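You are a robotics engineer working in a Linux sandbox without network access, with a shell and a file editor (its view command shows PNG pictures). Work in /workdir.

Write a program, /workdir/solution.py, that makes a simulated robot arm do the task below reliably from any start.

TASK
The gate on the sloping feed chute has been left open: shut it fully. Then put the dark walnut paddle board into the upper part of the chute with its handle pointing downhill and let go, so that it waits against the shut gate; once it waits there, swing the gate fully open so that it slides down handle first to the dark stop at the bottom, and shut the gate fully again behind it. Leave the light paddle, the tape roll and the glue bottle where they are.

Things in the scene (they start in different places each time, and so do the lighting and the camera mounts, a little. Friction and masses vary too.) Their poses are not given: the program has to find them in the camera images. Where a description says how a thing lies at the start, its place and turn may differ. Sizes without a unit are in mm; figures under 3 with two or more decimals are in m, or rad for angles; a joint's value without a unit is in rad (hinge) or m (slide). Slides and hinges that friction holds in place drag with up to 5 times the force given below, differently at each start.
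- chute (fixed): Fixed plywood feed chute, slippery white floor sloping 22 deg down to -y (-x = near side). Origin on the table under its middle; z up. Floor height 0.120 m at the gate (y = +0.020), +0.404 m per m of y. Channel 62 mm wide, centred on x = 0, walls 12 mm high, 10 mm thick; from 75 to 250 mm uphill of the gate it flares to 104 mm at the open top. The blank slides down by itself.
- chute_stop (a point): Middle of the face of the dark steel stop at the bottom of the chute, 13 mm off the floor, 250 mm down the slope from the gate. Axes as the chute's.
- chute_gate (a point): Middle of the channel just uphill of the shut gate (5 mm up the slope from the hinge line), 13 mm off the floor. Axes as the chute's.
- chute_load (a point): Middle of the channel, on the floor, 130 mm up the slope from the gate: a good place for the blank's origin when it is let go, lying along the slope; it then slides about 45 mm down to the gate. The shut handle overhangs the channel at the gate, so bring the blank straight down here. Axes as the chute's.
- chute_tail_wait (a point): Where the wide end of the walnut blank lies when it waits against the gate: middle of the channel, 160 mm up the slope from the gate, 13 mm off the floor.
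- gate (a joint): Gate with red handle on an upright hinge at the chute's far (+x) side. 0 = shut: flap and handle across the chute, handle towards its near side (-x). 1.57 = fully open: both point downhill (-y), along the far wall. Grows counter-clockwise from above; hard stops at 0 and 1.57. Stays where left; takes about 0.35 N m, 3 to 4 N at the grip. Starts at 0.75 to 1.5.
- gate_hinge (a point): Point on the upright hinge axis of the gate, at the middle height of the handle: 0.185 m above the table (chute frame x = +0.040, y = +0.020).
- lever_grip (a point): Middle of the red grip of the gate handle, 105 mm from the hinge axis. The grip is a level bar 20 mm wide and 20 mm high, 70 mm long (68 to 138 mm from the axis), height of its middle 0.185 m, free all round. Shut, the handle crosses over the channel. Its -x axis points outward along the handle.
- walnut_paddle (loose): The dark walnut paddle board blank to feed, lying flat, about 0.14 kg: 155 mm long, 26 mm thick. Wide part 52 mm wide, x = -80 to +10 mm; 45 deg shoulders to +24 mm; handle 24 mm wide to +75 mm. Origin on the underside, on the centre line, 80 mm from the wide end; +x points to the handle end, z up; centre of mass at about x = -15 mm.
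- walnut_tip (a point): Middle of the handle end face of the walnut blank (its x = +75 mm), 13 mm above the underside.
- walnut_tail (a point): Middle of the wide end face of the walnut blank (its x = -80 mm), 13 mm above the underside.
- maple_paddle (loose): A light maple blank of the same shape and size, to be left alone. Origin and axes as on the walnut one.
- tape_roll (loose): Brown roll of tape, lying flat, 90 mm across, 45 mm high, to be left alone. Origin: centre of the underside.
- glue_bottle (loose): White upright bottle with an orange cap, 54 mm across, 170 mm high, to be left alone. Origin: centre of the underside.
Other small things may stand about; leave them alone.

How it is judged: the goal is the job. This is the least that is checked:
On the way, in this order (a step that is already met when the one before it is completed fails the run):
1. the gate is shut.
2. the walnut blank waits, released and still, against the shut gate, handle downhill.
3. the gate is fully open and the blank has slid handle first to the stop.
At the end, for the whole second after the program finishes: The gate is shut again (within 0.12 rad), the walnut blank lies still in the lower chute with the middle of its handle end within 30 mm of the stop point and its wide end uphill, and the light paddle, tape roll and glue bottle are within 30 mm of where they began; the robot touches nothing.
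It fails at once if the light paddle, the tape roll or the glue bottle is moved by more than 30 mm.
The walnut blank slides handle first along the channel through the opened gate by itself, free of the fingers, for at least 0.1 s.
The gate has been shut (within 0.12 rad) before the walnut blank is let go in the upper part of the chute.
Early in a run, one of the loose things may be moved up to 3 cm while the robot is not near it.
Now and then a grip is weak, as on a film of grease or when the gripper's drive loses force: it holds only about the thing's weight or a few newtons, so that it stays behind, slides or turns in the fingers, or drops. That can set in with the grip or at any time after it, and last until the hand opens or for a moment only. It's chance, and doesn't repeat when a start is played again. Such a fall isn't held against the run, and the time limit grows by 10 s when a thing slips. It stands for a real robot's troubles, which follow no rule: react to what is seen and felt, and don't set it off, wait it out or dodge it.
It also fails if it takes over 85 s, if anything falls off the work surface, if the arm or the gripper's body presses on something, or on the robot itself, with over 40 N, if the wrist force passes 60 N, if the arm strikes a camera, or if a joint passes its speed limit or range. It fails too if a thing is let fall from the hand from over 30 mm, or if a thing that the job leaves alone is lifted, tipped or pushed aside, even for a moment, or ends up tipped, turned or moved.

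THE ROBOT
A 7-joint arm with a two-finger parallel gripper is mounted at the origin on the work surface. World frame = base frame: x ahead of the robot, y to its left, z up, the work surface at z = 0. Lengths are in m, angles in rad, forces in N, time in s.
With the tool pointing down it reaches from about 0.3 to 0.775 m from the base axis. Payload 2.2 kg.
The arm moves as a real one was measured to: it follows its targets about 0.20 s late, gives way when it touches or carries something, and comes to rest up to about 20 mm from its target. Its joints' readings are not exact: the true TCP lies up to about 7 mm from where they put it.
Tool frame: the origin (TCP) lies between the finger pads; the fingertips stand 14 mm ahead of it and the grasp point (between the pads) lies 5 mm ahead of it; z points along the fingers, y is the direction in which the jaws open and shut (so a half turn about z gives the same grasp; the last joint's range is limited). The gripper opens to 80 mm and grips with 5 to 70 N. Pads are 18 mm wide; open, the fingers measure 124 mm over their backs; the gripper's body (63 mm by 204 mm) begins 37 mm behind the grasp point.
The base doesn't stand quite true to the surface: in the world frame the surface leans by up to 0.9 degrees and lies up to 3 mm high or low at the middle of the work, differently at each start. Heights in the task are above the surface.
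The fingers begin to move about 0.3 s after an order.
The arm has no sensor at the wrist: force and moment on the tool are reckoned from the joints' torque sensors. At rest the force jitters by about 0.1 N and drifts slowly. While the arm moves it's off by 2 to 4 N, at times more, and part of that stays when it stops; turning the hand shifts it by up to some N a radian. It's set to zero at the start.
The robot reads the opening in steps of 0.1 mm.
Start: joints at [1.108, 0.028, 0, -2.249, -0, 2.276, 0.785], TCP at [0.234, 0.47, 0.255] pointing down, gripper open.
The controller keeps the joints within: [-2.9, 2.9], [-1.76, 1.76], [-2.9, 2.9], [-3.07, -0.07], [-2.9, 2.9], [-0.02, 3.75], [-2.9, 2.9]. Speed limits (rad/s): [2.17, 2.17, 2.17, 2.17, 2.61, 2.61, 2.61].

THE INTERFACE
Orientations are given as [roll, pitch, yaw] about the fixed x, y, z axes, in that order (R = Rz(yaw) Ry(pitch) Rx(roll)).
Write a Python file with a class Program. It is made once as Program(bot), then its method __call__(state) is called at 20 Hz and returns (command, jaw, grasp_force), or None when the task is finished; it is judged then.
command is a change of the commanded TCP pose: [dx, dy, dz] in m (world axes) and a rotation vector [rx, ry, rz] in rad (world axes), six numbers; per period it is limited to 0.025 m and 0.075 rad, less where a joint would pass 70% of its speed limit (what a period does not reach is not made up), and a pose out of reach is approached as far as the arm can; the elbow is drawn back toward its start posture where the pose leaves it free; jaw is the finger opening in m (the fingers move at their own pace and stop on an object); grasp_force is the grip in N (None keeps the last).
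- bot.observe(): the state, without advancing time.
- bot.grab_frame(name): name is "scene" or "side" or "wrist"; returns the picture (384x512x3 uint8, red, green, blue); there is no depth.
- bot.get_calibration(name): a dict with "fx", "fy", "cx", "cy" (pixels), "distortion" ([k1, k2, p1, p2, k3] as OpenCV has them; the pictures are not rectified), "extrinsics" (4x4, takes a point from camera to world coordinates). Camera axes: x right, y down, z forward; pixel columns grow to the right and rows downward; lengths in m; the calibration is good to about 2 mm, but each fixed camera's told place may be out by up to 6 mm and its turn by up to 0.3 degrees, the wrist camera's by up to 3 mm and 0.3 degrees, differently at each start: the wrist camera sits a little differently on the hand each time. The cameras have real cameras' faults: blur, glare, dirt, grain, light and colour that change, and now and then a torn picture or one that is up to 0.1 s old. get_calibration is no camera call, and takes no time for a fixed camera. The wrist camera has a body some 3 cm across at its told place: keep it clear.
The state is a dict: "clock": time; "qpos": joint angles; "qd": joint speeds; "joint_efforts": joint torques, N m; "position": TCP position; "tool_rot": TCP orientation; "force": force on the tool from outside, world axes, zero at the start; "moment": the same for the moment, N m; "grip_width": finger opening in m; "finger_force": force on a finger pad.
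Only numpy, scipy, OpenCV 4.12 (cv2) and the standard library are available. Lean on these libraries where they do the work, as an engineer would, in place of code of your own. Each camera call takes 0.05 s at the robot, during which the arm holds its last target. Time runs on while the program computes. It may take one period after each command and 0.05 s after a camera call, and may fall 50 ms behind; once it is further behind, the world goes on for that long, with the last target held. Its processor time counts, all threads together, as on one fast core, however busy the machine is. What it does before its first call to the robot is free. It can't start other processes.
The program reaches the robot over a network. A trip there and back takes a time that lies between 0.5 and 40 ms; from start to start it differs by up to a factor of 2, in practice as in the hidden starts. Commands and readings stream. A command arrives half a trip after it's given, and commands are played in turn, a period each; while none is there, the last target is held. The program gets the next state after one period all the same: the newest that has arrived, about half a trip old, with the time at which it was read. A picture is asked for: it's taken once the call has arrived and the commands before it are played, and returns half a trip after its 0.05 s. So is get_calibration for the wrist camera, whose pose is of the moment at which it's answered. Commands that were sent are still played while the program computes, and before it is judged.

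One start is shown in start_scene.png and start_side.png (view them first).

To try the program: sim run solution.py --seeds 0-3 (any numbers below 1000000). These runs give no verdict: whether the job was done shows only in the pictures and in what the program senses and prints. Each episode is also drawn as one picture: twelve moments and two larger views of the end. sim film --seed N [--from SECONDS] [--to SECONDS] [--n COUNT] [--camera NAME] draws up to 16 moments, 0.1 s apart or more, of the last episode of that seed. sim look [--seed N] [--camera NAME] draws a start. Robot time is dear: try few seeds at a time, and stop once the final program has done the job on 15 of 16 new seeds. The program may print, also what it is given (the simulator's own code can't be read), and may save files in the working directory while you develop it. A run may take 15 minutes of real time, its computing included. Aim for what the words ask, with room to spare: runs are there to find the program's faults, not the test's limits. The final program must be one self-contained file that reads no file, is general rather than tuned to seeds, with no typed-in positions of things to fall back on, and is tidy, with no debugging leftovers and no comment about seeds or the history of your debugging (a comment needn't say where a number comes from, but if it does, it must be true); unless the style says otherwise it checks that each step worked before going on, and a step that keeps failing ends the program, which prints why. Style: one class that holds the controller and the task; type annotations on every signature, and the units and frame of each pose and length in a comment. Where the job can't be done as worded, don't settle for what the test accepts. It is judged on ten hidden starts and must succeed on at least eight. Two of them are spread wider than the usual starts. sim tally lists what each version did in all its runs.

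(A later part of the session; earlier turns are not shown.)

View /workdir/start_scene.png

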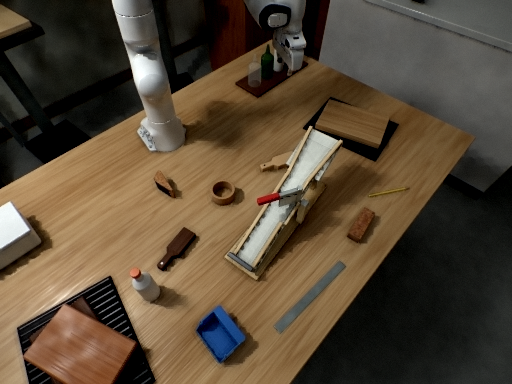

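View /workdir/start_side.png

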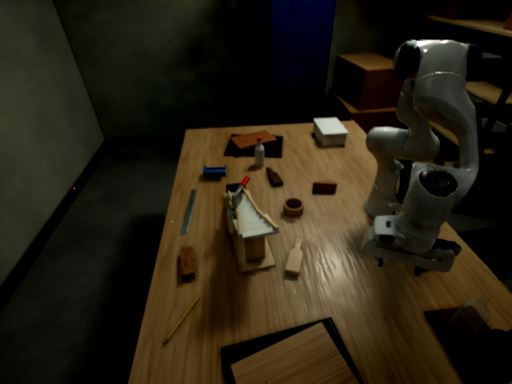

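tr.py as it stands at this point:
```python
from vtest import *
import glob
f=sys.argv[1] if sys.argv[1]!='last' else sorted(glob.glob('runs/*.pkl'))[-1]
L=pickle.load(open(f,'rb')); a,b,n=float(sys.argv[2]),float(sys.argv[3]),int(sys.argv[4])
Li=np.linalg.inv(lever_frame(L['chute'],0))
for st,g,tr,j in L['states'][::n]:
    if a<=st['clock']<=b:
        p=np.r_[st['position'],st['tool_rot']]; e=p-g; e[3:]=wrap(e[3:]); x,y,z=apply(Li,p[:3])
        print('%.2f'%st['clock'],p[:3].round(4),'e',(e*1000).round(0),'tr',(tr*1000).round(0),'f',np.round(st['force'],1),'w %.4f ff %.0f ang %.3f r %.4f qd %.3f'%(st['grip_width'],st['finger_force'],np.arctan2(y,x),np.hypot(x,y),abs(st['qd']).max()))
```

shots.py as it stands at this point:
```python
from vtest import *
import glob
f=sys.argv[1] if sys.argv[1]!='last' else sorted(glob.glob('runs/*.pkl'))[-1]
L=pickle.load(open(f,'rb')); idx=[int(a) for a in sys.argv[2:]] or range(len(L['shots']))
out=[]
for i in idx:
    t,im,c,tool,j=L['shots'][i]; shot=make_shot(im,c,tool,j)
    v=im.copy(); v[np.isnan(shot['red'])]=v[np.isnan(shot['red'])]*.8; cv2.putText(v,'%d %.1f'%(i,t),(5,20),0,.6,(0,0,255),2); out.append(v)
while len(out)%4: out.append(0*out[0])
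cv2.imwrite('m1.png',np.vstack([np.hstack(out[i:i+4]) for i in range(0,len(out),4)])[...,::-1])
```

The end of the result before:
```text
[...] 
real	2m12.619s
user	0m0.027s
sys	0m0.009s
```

```bash
cd /workdir; f=runs/r_23433845.pkl; python3 tr.py $f 20.5 23.6 3; echo; python3 tr.py $f 32.2 36.4 3; echo; python3 tr.py $f 54.4 58.6 4; echo; python3 tr.py $f 62 66 4; grep blank runs/r_23433845.txt runs/r_23431925.txt runs/r_23432040.txt | grep -E ":(69|46)\." | cut -c1-170; python3 shots.py $f 3 4 9 10; python3 -c "
import pickle,cv2,numpy as np
a=[pickle.load(open('runs/r_%d.pkl'%n,'rb'))['shots'][k][1] for n,k in ((23433845,-2),(23431925,-1),(23432040,-1),(23433877,-1))]
cv2.imwrite('m1.png',np.vstack([cv2.imread('m1.png'),np.hstack(a)[...,::-1]]))"
```

View /workdir/m1.png

```text
20.59 [ 0.4196 -0.0634  0.0508] e [-20.  -1.  -0.  37.  42.  -7.] tr [  6.  -1.  -4. -55. -42.  11.] f [ 0.2 -1.3 -0.6] w 0.0800 ff 0 ang 0.386 r 0.2360 qd 0.175
20.74 [ 0.4311 -0.0645  0.0516] e [-15.  -3.   1.  23.  48. -11.] tr [  6.  -1.  -4. -58. -47.  12.] f [ 1.1 -0.8 -0.1] w 0.0800 ff 0 ang 0.415 r 0.2266 qd 0.198
20.89 [ 0.4413 -0.064   0.0518] e [ -6.  -3.   1.  15.  46. -10.] tr [  6.  -1.  -4. -62. -57.  14.] f [ 1.9 -0.9  0.3] w 0.0800 ff 0 ang 0.438 r 0.2176 qd 0.171
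21.04 [ 0.4471 -0.0625  0.051 ] e [ 0. -2.  0. 11. 40. -9.] tr [  6.  -0.  -4. -65. -70.  17.] f [-0.1 -0.2 -1.9] w 0.0800 ff 0 ang 0.446 r 0.2119 qd 0.078
21.19 [ 0.4485 -0.0605  0.0499] e [ 1.  1.  3.  8. 28. -9.] tr [  6.  -0.  -4. -68. -79.  19.] f [-0.3 -0.   0.2] w 0.0800 ff 0 ang 0.442 r 0.2097 qd 0.150
21.34 [ 0.4486 -0.0602  0.0491] e [  2.   1.   9.   6.  17. -10.] tr [  6.  -0.  -4. -69. -84.  21.] f [ 0.3 -1.2  0.6] w 0.0800 ff 0 ang 0.441 r 0.2095 qd 0.143
21.49 [ 0.4476 -0.061   0.0457] e [  1.  -0.  15.   5.   9. -10.] tr [  5.  -0.  -4. -70. -85.  23.] f [0.9 1.7 2.1] w 0.0800 ff 0 ang 0.442 r 0.2107 qd 0.109
21.64 [ 0.4461 -0.061   0.0388] e [-1. -0. 15.  8. -3. -8.] tr [  6.  -0.  -4. -71. -85.  24.] f [ 0.8 -0.7  2.3] w 0.0800 ff 0 ang 0.437 r 0.2119 qd 0.166
21.79 [ 0.4455 -0.0601  0.0309] e [ -2.   1.   8.  11. -13.  -4.] tr [  6.  -1.  -5. -73. -83.  25.] f [1.6 0.6 0.6] w 0.0800 ff 0 ang 0.432 r 0.2119 qd 0.174
21.94 [ 0.446  -0.0598  0.0246] e [ -1.   1.   2.  10. -15.  -2.] tr [  6.  -1.  -5. -76. -79.  26.] f [-1.   1.3  1.2] w 0.0800 ff 0 ang 0.432 r 0.2113 qd 0.116
22.09 [ 0.4468 -0.0604  0.0216] e [ -0.   1.  -1.   8. -13.   1.] tr [  6.  -1.  -5. -77. -77.  26.] f [-1.1  1.7 -1.3] w 0.0800 ff 0 ang 0.436 r 0.2109 qd 0.060
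22.24 [ 0.4473 -0.0608  0.0211] e [  0.   0.  -2.   6. -11.   3.] tr [  6.  -1.  -5. -77. -77.  26.] f [-1.3  2.6  3.4] w 0.0800 ff 1 ang 0.439 r 0.2108 qd 0.024
22.39 [ 0.4475 -0.061   0.0212] e [ 0. -0. -2.  6. -9.  7.] tr [  6.  -1.  -5. -77. -77.  26.] f [ 0.1  0.8 -0.1] w 0.0789 ff 0 ang 0.440 r 0.2107 qd 0.048
22.54 [ 0.4477 -0.0617  0.0213] e [ 1. -1. -1.  5. -7. 11.] tr [  6.  -1.  -5. -77. -77.  26.] f [0.3 0.5 0.5] w 0.0660 ff 0 ang 0.444 r 0.2109 qd 0.040
22.69 [ 0.4477 -0.0622  0.0212] e [ 1. -1. -2.  6. -6. 14.] tr [  6.  -1.  -5. -77. -77.  26.] f [ 1.5 -0.   0.5] w 0.0534 ff 49 ang 0.446 r 0.2111 qd 0.036
22.84 [ 0.4478 -0.0624  0.0212] e [ 1. -1. -2.  6. -5. 18.] tr [  6.  -1.  -5. -77. -77.  26.] f [-0.6 -1.   2.1] w 0.0517 ff 38 ang 0.447 r 0.2112 qd 0.037
22.99 [ 0.4479 -0.0627  0.021 ] e [ 1. -2. -2.  5. -5. 20.] tr [  6.  -1.  -5. -77. -77.  26.] f [ 0.8 -0.1  0.8] w 0.0520 ff 3 ang 0.448 r 0.2112 qd 0.043
23.14 [ 0.448  -0.0627  0.0209] e [-0. -0. -0.  0.  0.  1.] tr [  6.  -1.  -5. -77. -77.  26.] f [0.3 0.3 0.9] w 0.0520 ff 3 ang 0.448 r 0.2112 qd 0.053
23.29 [ 0.4483 -0.063   0.0204] e [ 0. -0. -1.  1.  2. 12.] tr [  6.  -1.  -5. -77. -77.  26.] f [-0.4  0.2  1.3] w 0.0521 ff 3 ang 0.450 r 0.2111 qd 0.074
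23.44 [ 0.4487 -0.0635  0.0197] e [ 1. -1. -1.  1.  2. 16.] tr [  6.  -1.  -5. -77. -77.  26.] f [-0.3  0.1 -0.3] w 0.0567 ff 0 ang 0.454 r 0.2110 qd 0.033
23.59 [ 0.451  -0.0622  0.0205] e [ 3.  0. -0. -3.  4. 20.] tr [  6.  -1.  -5. -77. -77.  26.] f [2.9 3.  1.5] w 0.0710 ff 1 ang 0.455 r 0.2084 qd 0.030

32.33 [ 0.4357 -0.0618  0.0525] e [-12.  -2.   1.  22.  48. -26.] tr [   6.    2.   -6. -124. -147.   23.] f [ 0.4 -0.5 -0.3] w 0.0800 ff 0 ang 0.416 r 0.2213 qd 0.201
32.48 [ 0.4447 -0.0613  0.0523] e [ -3.  -1.   1.  17.  45. -25.] tr [   6.    2.   -6. -128. -159.   30.] f [-0.9 -2.1 -0.9] w 0.0800 ff 0 ang 0.435 r 0.2133 qd 0.149
32.63 [ 0.4487 -0.0596  0.0513] e [  1.   0.   0.  14.  37. -20.] tr [   6.    2.   -7. -133. -171.   36.] f [ 0.7 -0.2 -0.6] w 0.0800 ff 0 ang 0.439 r 0.2091 qd 0.132
32.78 [ 0.4492 -0.0591  0.0504] e [  2.   1.   5.  11.  26. -12.] tr [   6.    2.   -6. -136. -179.   40.] f [0.9 1.1 1. ] w 0.0800 ff 0 ang 0.438 r 0.2084 qd 0.187
32.93 [ 0.4488 -0.0605  0.0489] e [ 1. -1. 12.  9. 17. -6.] tr [   6.    2.   -6. -138. -183.   42.] f [ 0.5 -0.1  0.7] w 0.0800 ff 0 ang 0.442 r 0.2095 qd 0.113
33.08 [ 0.4474 -0.0613  0.0441] e [ 0. -1. 15. 10.  8. -3.] tr [   5.    2.   -6. -139. -184.   42.] f [ 0.4 -0.4  1. ] w 0.0800 ff 0 ang 0.442 r 0.2110 qd 0.134
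33.23 [ 0.4462 -0.0594  0.0366] e [-1.  1. 13. 11. -6. -0.] tr [   6.    2.   -6. -140. -184.   43.] f [-0.8 -0.6  0.5] w 0.0800 ff 0 ang 0.431 r 0.2110 qd 0.168
33.38 [ 0.4463 -0.0577  0.0295] e [ -1.   2.   6.   9. -15.   0.] tr [   6.    1.   -7. -143. -181.   43.] f [0.3 0.1 0.1] w 0.0800 ff 0 ang 0.424 r 0.2099 qd 0.157
33.53 [ 0.447  -0.0573  0.0245] e [ -0.   3.   1.   6. -17.  -1.] tr [   6.    1.   -8. -145. -176.   43.] f [ 2.   1.7 -0.4] w 0.0800 ff 0 ang 0.424 r 0.2091 qd 0.087
33.68 [ 0.4479 -0.0578  0.0226] e [  1.   2.  -1.   3. -15.  -2.] tr [   6.    0.   -8. -146. -171.   43.] f [2.3 1.1 0. ] w 0.0800 ff 0 ang 0.429 r 0.2086 qd 0.057
33.83 [ 0.4486 -0.0586  0.0223] e [  1.   1.  -1.   0. -10.  -3.] tr [   6.   -0.   -7. -146. -167.   44.] f [3.4 0.8 1.4] w 0.0800 ff 0 ang 0.433 r 0.2085 qd 0.038
33.98 [ 0.4492 -0.0593  0.0225] e [ 2.  1. -1. -1. -6. -3.] tr [   5.   -1.   -7. -146. -165.   45.] f [1.6 0.3 1.1] w 0.0800 ff 0 ang 0.438 r 0.2083 qd 0.024
34.13 [ 0.4496 -0.0598  0.0228] e [ 2.  0. -1. -2. -4. -3.] tr [   5.   -1.   -7. -146. -164.   46.] f [1.6 1.2 1.4] w 0.0800 ff 0 ang 0.441 r 0.2083 qd 0.013
34.28 [ 0.4498 -0.0602  0.0229] e [ 2. -0. -1. -2. -2. -3.] tr [   4.   -1.   -7. -145. -163.   47.] f [ 0.7 -0.5  1.3] w 0.0800 ff 0 ang 0.443 r 0.2083 qd 0.015
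34.43 [ 0.4499 -0.0604  0.0229] e [ 3. -0. -0. -2. -1. -1.] tr [   3.   -1.   -7. -144. -163.   47.] f [ 1.3 -0.7  0.2] w 0.0800 ff 0 ang 0.444 r 0.2083 qd 0.016
34.58 [ 0.4499 -0.0605  0.0229] e [ 3. -1. -0. -2. -1.  0.] tr [   2.   -0.   -6. -144. -162.   47.] f [ 0.3 -0.5  0.8] w 0.0800 ff 0 ang 0.445 r 0.2084 qd 0.014
34.73 [ 0.4499 -0.0606  0.0229] e [ 3. -1. -0. -2. -0.  1.] tr [   2.   -0.   -6. -143. -162.   47.] f [-0.1 -0.2  1.1] w 0.0800 ff 0 ang 0.445 r 0.2085 qd 0.011
34.88 [ 0.4498 -0.0607  0.0229] e [ 2. -1. -0. -2.  0.  3.] tr [   1.   -0.   -6. -143. -162.   47.] f [ 0.6 -0.3  0.4] w 0.0800 ff 0 ang 0.445 r 0.2085 qd 0.009
35.03 [ 0.4495 -0.0606  0.0228] e [ 2. -1. -1. -1.  0.  4.] tr [   1.   -0.   -6. -143. -162.   47.] f [ 0.3 -0.   0.9] w 0.0800 ff 0 ang 0.444 r 0.2087 qd 0.009
35.18 [ 0.4494 -0.0605  0.0227] e [ 2. -1. -1. -1.  0.  5.] tr [   1.   -0.   -6. -143. -162.   47.] f [ 0.2 -1.2  0.9] w 0.0789 ff 0 ang 0.443 r 0.2088 qd 0.010
35.33 [ 0.4493 -0.0606  0.0227] e [ 2. -1. -1. -1.  1.  6.] tr [   1.   -0.   -6. -143. -162.   47.] f [ 0.1 -0.8  0.4] w 0.0660 ff 0 ang 0.443 r 0.2089 qd 0.008
35.48 [ 0.4492 -0.0606  0.0226] e [ 2. -1. -1. -1.  1.  7.] tr [   1.   -0.   -6. -143. -162.   47.] f [-0.2 -1.8  0.4] w 0.0533 ff 49 ang 0.443 r 0.2090 qd 0.013
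35.63 [ 0.4492 -0.0609  0.0226] e [ 2. -1. -1. -1.  1.  7.] tr [   1.   -0.   -6. -143. -162.   47.] f [-1.7 -0.9  1.5] w 0.0518 ff 21 ang 0.444 r 0.2092 qd 0.014
35.78 [ 0.4488 -0.061   0.0222] e [ 1. -1. -1. -0.  1.  8.] tr [   1.   -0.   -6. -143. -162.   47.] f [-0.4  0.3  0.3] w 0.0520 ff 9 ang 0.444 r 0.2096 qd 0.006
35.93 [ 0.4488 -0.061   0.0222] e [-0. -0.  0.  0.  0.  0.] tr [   1.   -0.   -6. -143. -162.   47.] f [-0.3  0.2  0.3] w 0.0520 ff 9 ang 0.444 r 0.2096 qd 0.013
36.08 [ 0.4488 -0.0611  0.0222] e [-0. -0. -0.  1.  1.  5.] tr [   1.   -0.   -6. -143. -162.   47.] f [-0.5 -0.4  0.2] w 0.0520 ff 9 ang 0.444 r 0.2096 qd 0.022
36.23 [ 0.4488 -0.061   0.0222] e [ 0. -0. -0.  1.  2.  7.] tr [   1.   -0.   -6. -143. -162.   47.] f [-0.5 -0.4  0.1] w 0.0567 ff 0 ang 0.444 r 0.2096 qd 0.015
36.38 [ 0.4488 -0.061   0.0222] e [ 0. -0. -0.  1.  2.  8.] tr [   1.   -0.   -6. -143. -162.   47.] f [ 0.3 -0.   0.4] w 0.0710 ff 0 ang 0.444 r 0.2095 qd 0.008

54.69 [0.5621 0.2087 0.2393] e [  2.  -1. -13.  48.  97.   2.] tr [   4.    9.   15. -200. -200.   47.] f [ 1.1  2.4 -0.3] w 0.0532 ff 49 ang -1.308 r 0.1674 qd 0.035
54.89 [0.5622 0.2087 0.2399] e [ 3. -2. -3. 47. 92. -3.] tr [   3.   10.   19. -200. -200.   46.] f [ 0.9  0.8 -0.5] w 0.0532 ff 49 ang -1.309 r 0.1673 qd 0.093
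55.09 [0.5618 0.2095 0.2392] e [ 3. -2.  7. 47. 90. -6.] tr [   3.   10.   21. -200. -200.   46.] f [ 1.2  1.4 -1.1] w 0.0532 ff 49 ang -1.308 r 0.1682 qd 0.140
55.29 [0.5609 0.2107 0.2368] e [ 2. -1.  8. 46. 93. -5.] tr [   3.   10.   21. -200. -200.   46.] f [-0.1 -0.1  0.1] w 0.0532 ff 49 ang -1.306 r 0.1697 qd 0.129
55.49 [0.5597 0.2112 0.2321] e [ 0. -0.  3. 47. 97. -4.] tr [   2.   10.   19. -200. -200.   48.] f [-1.8  1.1 -1.7] w 0.0532 ff 49 ang -1.301 r 0.1707 qd 0.099
55.69 [0.5596 0.211  0.2302] e [  0.  -0.   1.  47. 100.  -5.] tr [   2.   10.   19. -200. -200.   49.] f [-0.4 -0.  -0.4] w 0.0532 ff 49 ang -1.300 r 0.1705 qd 0.089
55.89 [0.5595 0.2112 0.2296] e [  0.  -0.   0.  48. 100.  -8.] tr [   2.   10.   18. -200. -200.   52.] f [-1.3  2.1 -0.7] w 0.0532 ff 49 ang -1.300 r 0.1707 qd 0.084
56.09 [0.5593 0.2115 0.229 ] e [  0.   0.  -0.  49. 100.  -9.] tr [   2.   10.   18. -200. -200.   56.] f [ 0.8  1.1 -1. ] w 0.0532 ff 49 ang -1.300 r 0.1711 qd 0.076
56.29 [0.5593 0.2115 0.2284] e [  0.   0.  -1.  49. 100.  -6.] tr [   2.   10.   19. -200. -200.   59.] f [ 1.6  1.3 -1.1] w 0.0532 ff 49 ang -1.299 r 0.1711 qd 0.070
56.49 [0.5593 0.2114 0.228 ] e [  0.   0.  -1.  49. 100.  -3.] tr [   2.   10.   19. -200. -200.   60.] f [ 1.5  0.8 -1.1] w 0.0532 ff 49 ang -1.299 r 0.1710 qd 0.064
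56.69 [0.5593 0.2113 0.2275] e [  0.   0.  -2.  49. 100.  -1.] tr [   2.   10.   20. -200. -200.   61.] f [ 1.2 -0.2 -1.9] w 0.0532 ff 49 ang -1.299 r 0.1709 qd 0.063
56.89 [0.5592 0.2113 0.2272] e [  0.   0.   3.  49. 100.  -0.] tr [   2.   10.   20. -200. -200.   61.] f [-0.3 -0.8 -1.3] w 0.0532 ff 49 ang -1.299 r 0.1709 qd 0.060
57.09 [0.5592 0.2112 0.2265] e [ -0.  -0.   7.  48. 100.   0.] tr [   2.   10.   20. -200. -200.   61.] f [-0.5  0.1  0.4] w 0.0532 ff 49 ang -1.298 r 0.1709 qd 0.057
57.29 [0.5588 0.2112 0.2227] e [ -0.  -0.   9.  48. 100.   0.] tr [   2.   10.   20. -200. -200.   61.] f [-0.6 -0.8  1.1] w 0.0532 ff 49 ang -1.296 r 0.1710 qd 0.054
57.49 [0.5587 0.2112 0.2172] e [ -1.  -0.   8.  49. 100.   0.] tr [   2.   10.   20. -200. -200.   61.] f [ 2.3  0.2 -1.1] w 0.0532 ff 49 ang -1.295 r 0.1711 qd 0.055
57.69 [0.5597 0.2107 0.2142] e [ 1. -1. 10. 45. 99.  0.] tr [   2.   10.   20. -200. -200.   61.] f [-0.8 -0.2  2.1] w 0.0532 ff 49 ang -1.300 r 0.1703 qd 0.041
57.89 [0.5607 0.2103 0.2134] e [ 2. -1. 14. 40. 98.  0.] tr [   2.   10.   20. -200. -200.   61.] f [-1.5 -0.4  1.6] w 0.0532 ff 49 ang -1.304 r 0.1695 qd 0.044
58.09 [0.5617 0.2098 0.2127] e [ 1. -0. -0. -3. -0. -0.] tr [   2.   10.   20. -200. -200.   61.] f [ 0.5 -0.7  3.6] w 0.0532 ff 49 ang -1.309 r 0.1687 qd 0.050
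58.29 [0.5631 0.2081 0.2143] e [ 2. -2.  1. -1. 52. 21.] tr [   2.   10.   20. -200. -200.   61.] f [-0.  -1.6  2.5] w 0.0532 ff 49 ang -1.313 r 0.1666 qd 0.239
58.49 [0.5613 0.2115 0.2141] e [ 0.  1. -6.  4. 65. 29.] tr [   2.   10.   20. -200. -200.   56.] f [2.4 2.2 0.4] w 0.0639 ff 2 ang -1.311 r 0.1704 qd 0.061

62.31 [0.5261 0.0409 0.299 ] e [ 3. -0. 20. -8. 85. 20.] tr [  -5.    8.   23. -190. -200.   -1.] f [1.3 0.3 1.4] w 0.0800 ff 0 ang 0.008 r 0.1004 qd 0.029
62.51 [0.5208 0.0402 0.29  ] e [-2. -1. 45. -4. 97. 14.] tr [  -5.    8.   23. -189. -200.   -2.] f [1.6 1.3 2.3] w 0.0752 ff 0 ang 0.007 r 0.1058 qd 0.215
62.71 [0.5172 0.0398 0.2631] e [-6. -1. 52. -3. 96.  9.] tr [  -5.    8.   22. -189. -200.   -2.] f [2.2 1.1 0.7] w 0.0560 ff 0 ang 0.004 r 0.1094 qd 0.434
62.91 [0.5159 0.0398 0.2262] e [-7. -1. 35. -4. 99.  7.] tr [  -5.    8.   22. -189. -200.   -3.] f [ 0.9  0.7 -0.5] w 0.0500 ff 0 ang 0.001 r 0.1105 qd 0.398
63.11 [0.5159 0.0396 0.1989] e [ -7.  -1.   8.  -5. 104.   6.] tr [  -3.    8.   21. -188. -200.   -4.] f [-0.3  1.   1.5] w 0.0500 ff 0 ang -0.000 r 0.1104 qd 0.171
63.31 [0.5169 0.0396 0.1918] e [ -6.  -1.   1.  -4. 104.   5.] tr [  -0.    9.   20. -186. -200.   -6.] f [ 1.9  1.6 -0.1] w 0.0500 ff 0 ang 0.001 r 0.1094 qd 0.021
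63.51 [0.5175 0.0397 0.192 ] e [ -6.  -1.   2.  -2. 101.   3.] tr [   2.    9.   19. -185. -200.   -8.] f [1.1 0.1 1. ] w 0.0500 ff 0 ang 0.000 r 0.1088 qd 0.016
63.71 [0.518  0.0398 0.1922] e [-5. -0.  2. -1. 99.  2.] tr [   4.    9.   19. -185. -200.   -9.] f [ 0.2 -1.  -0.3] w 0.0500 ff 0 ang -0.000 r 0.1083 qd 0.014
63.91 [0.5196 0.04   0.1922] e [-4. -0.  2. -0. 98.  1.] tr [   6.    9.   18. -185. -200.   -9.] f [-0.   1.5  1.9] w 0.0500 ff 0 ang 0.000 r 0.1067 qd 0.032
64.11 [0.5215 0.0402 0.1914] e [-2. -0.  1.  0. 98.  1.] tr [   7.    9.   17. -185. -200.  -10.] f [ 1.9 -0.1  0.8] w 0.0500 ff 0 ang 0.001 r 0.1049 qd 0.030
64.31 [0.5229 0.0402 0.1905] e [-0. -0.  0.  0. 98.  1.] tr [   8.    9.   17. -185. -200.  -10.] f [0.4 1.4 0.3] w 0.0500 ff 0 ang 0.002 r 0.1035 qd 0.019
64.51 [0.5236 0.0403 0.1901] e [ 0. -0. -0.  0. 98.  1.] tr [   8.    9.   17. -185. -200.  -10.] f [-0.8  2.2  0.6] w 0.0500 ff 0 ang 0.002 r 0.1027 qd 0.010
64.71 [0.5239 0.0404 0.1901] e [ 1.  0. -0.  1. 98.  1.] tr [   8.    9.   17. -185. -200.  -10.] f [-1.4  1.8  0.4] w 0.0500 ff 0 ang 0.002 r 0.1025 qd 0.009
64.91 [0.5239 0.0404 0.1901] e [ 1.  0. -0.  1. 98.  1.] tr [   8.    9.   17. -185. -200.  -10.] f [-1.5  1.8  0.1] w 0.0408 ff 0 ang 0.001 r 0.1024 qd 0.008
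65.11 [0.5238 0.0416 0.1902] e [ 0.  1. -0.  3. 98.  1.] tr [   8.    9.   17. -185. -200.  -10.] f [-3.5  3.8  1. ] w 0.0211 ff 2 ang -0.010 r 0.1024 qd 0.058
65.31 [0.5237 0.0423 0.1901] e [ 0.  3. -0.  4. 98.  2.] tr [   8.    9.   17. -185. -200.  -10.] f [-5.6  1.2  3.4] w 0.0200 ff 40 ang -0.017 r 0.1024 qd 0.002
65.51 [0.5237 0.0423 0.1901] e [ -2.  13.  -0.   4.  98. -73.] tr [   8.    9.   17. -185. -200.  -10.] f [-5.6  2.2  3.4] w 0.0200 ff 40 ang -0.017 r 0.1024 qd 0.010
65.71 [0.5241 0.0391 0.1901] e [  -8.   29.   -1.    8.   98. -222.] tr [   8.    9.   17. -185. -200.  -10.] f [-0.3  2.7  1.6] w 0.0200 ff 40 ang 0.014 r 0.1024 qd 0.534
65.91 [0.5278 0.0247 0.1902] e [ -14.   33.   -1.   15.   95. -231.] tr [   8.    9.   17. -185. -200.  -10.] f [-2.8  5.8  0.7] w 0.0201 ff 41 ang 0.160 r 0.1018 qd 0.890
runs/r_23433845.txt:69.6   blank [ 0.6094 -0.1134  0.0589  0.0296  0.3712 -1.3629] 0.35 d [-0.0009  0.0034  0.0028  0.0019 -0.004   0.077 ]
runs/r_23431925.txt:46.7   blank [ 0.6617 -0.126   0.0612 -0.0175  0.3704 -1.6663] 0.45 d [-0.0011  0.0015  0.0053 -0.0058 -0.0016 -0.0527]
runs/r_23432040.txt:46.1   blank [ 0.5643 -0.2866  0.0641 -0.027   0.3694 -1.8813] 0.38 d [-0.0003 -0.0006  0.005  -0.0043 -0.     -0.0773]
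```

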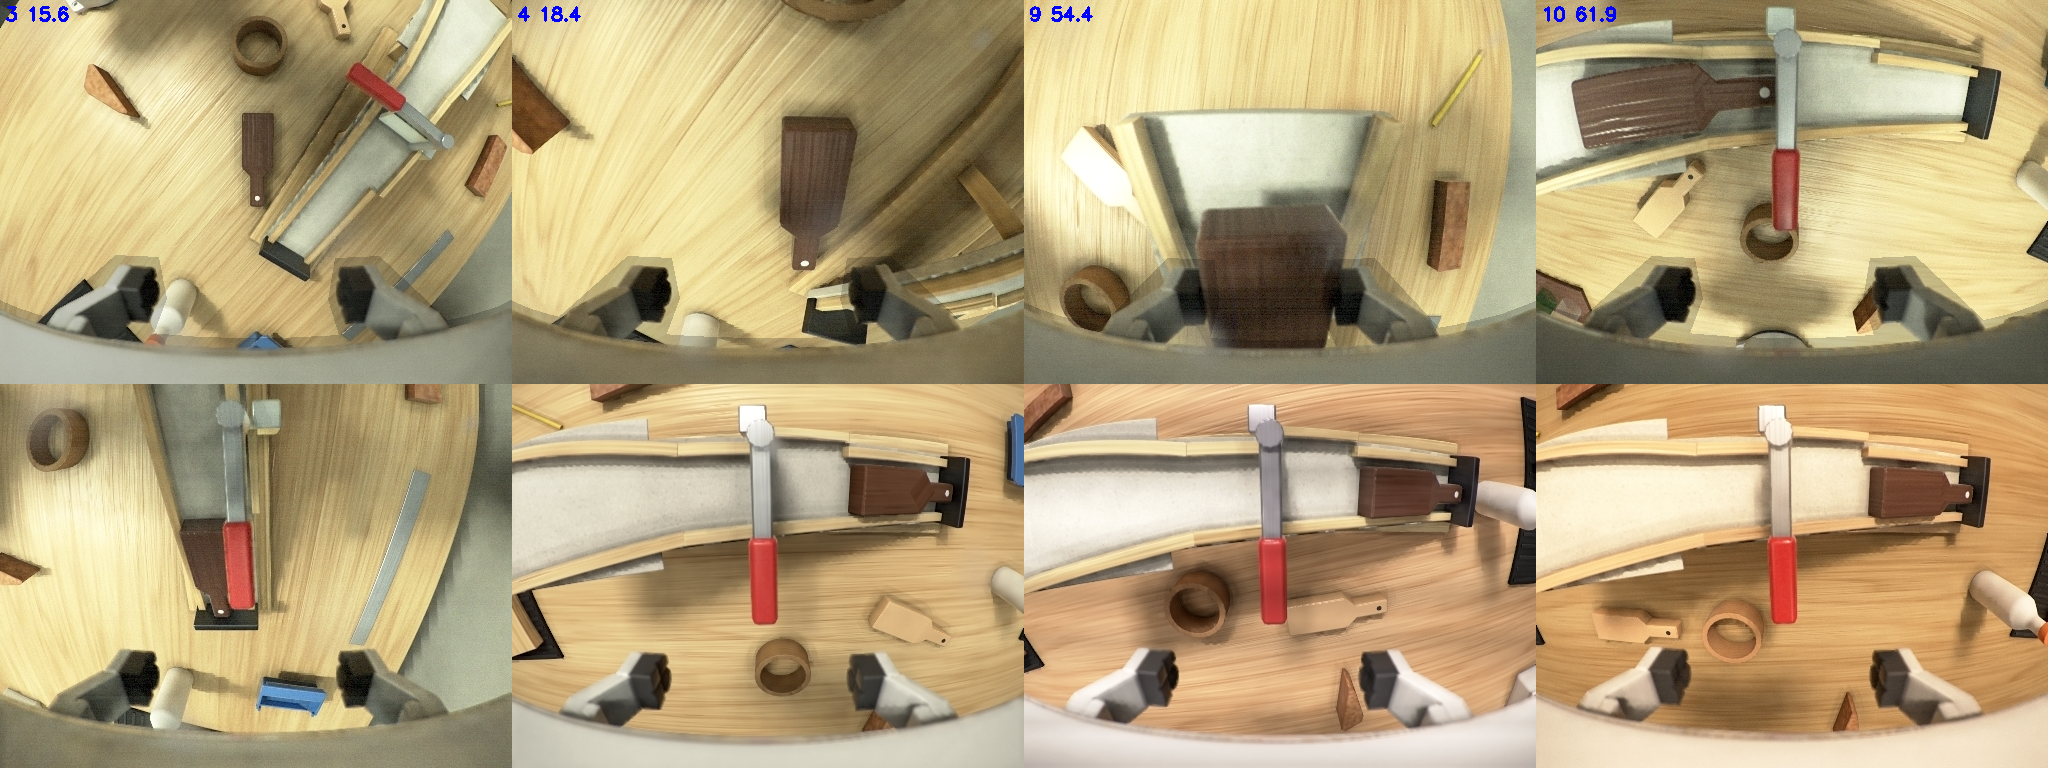

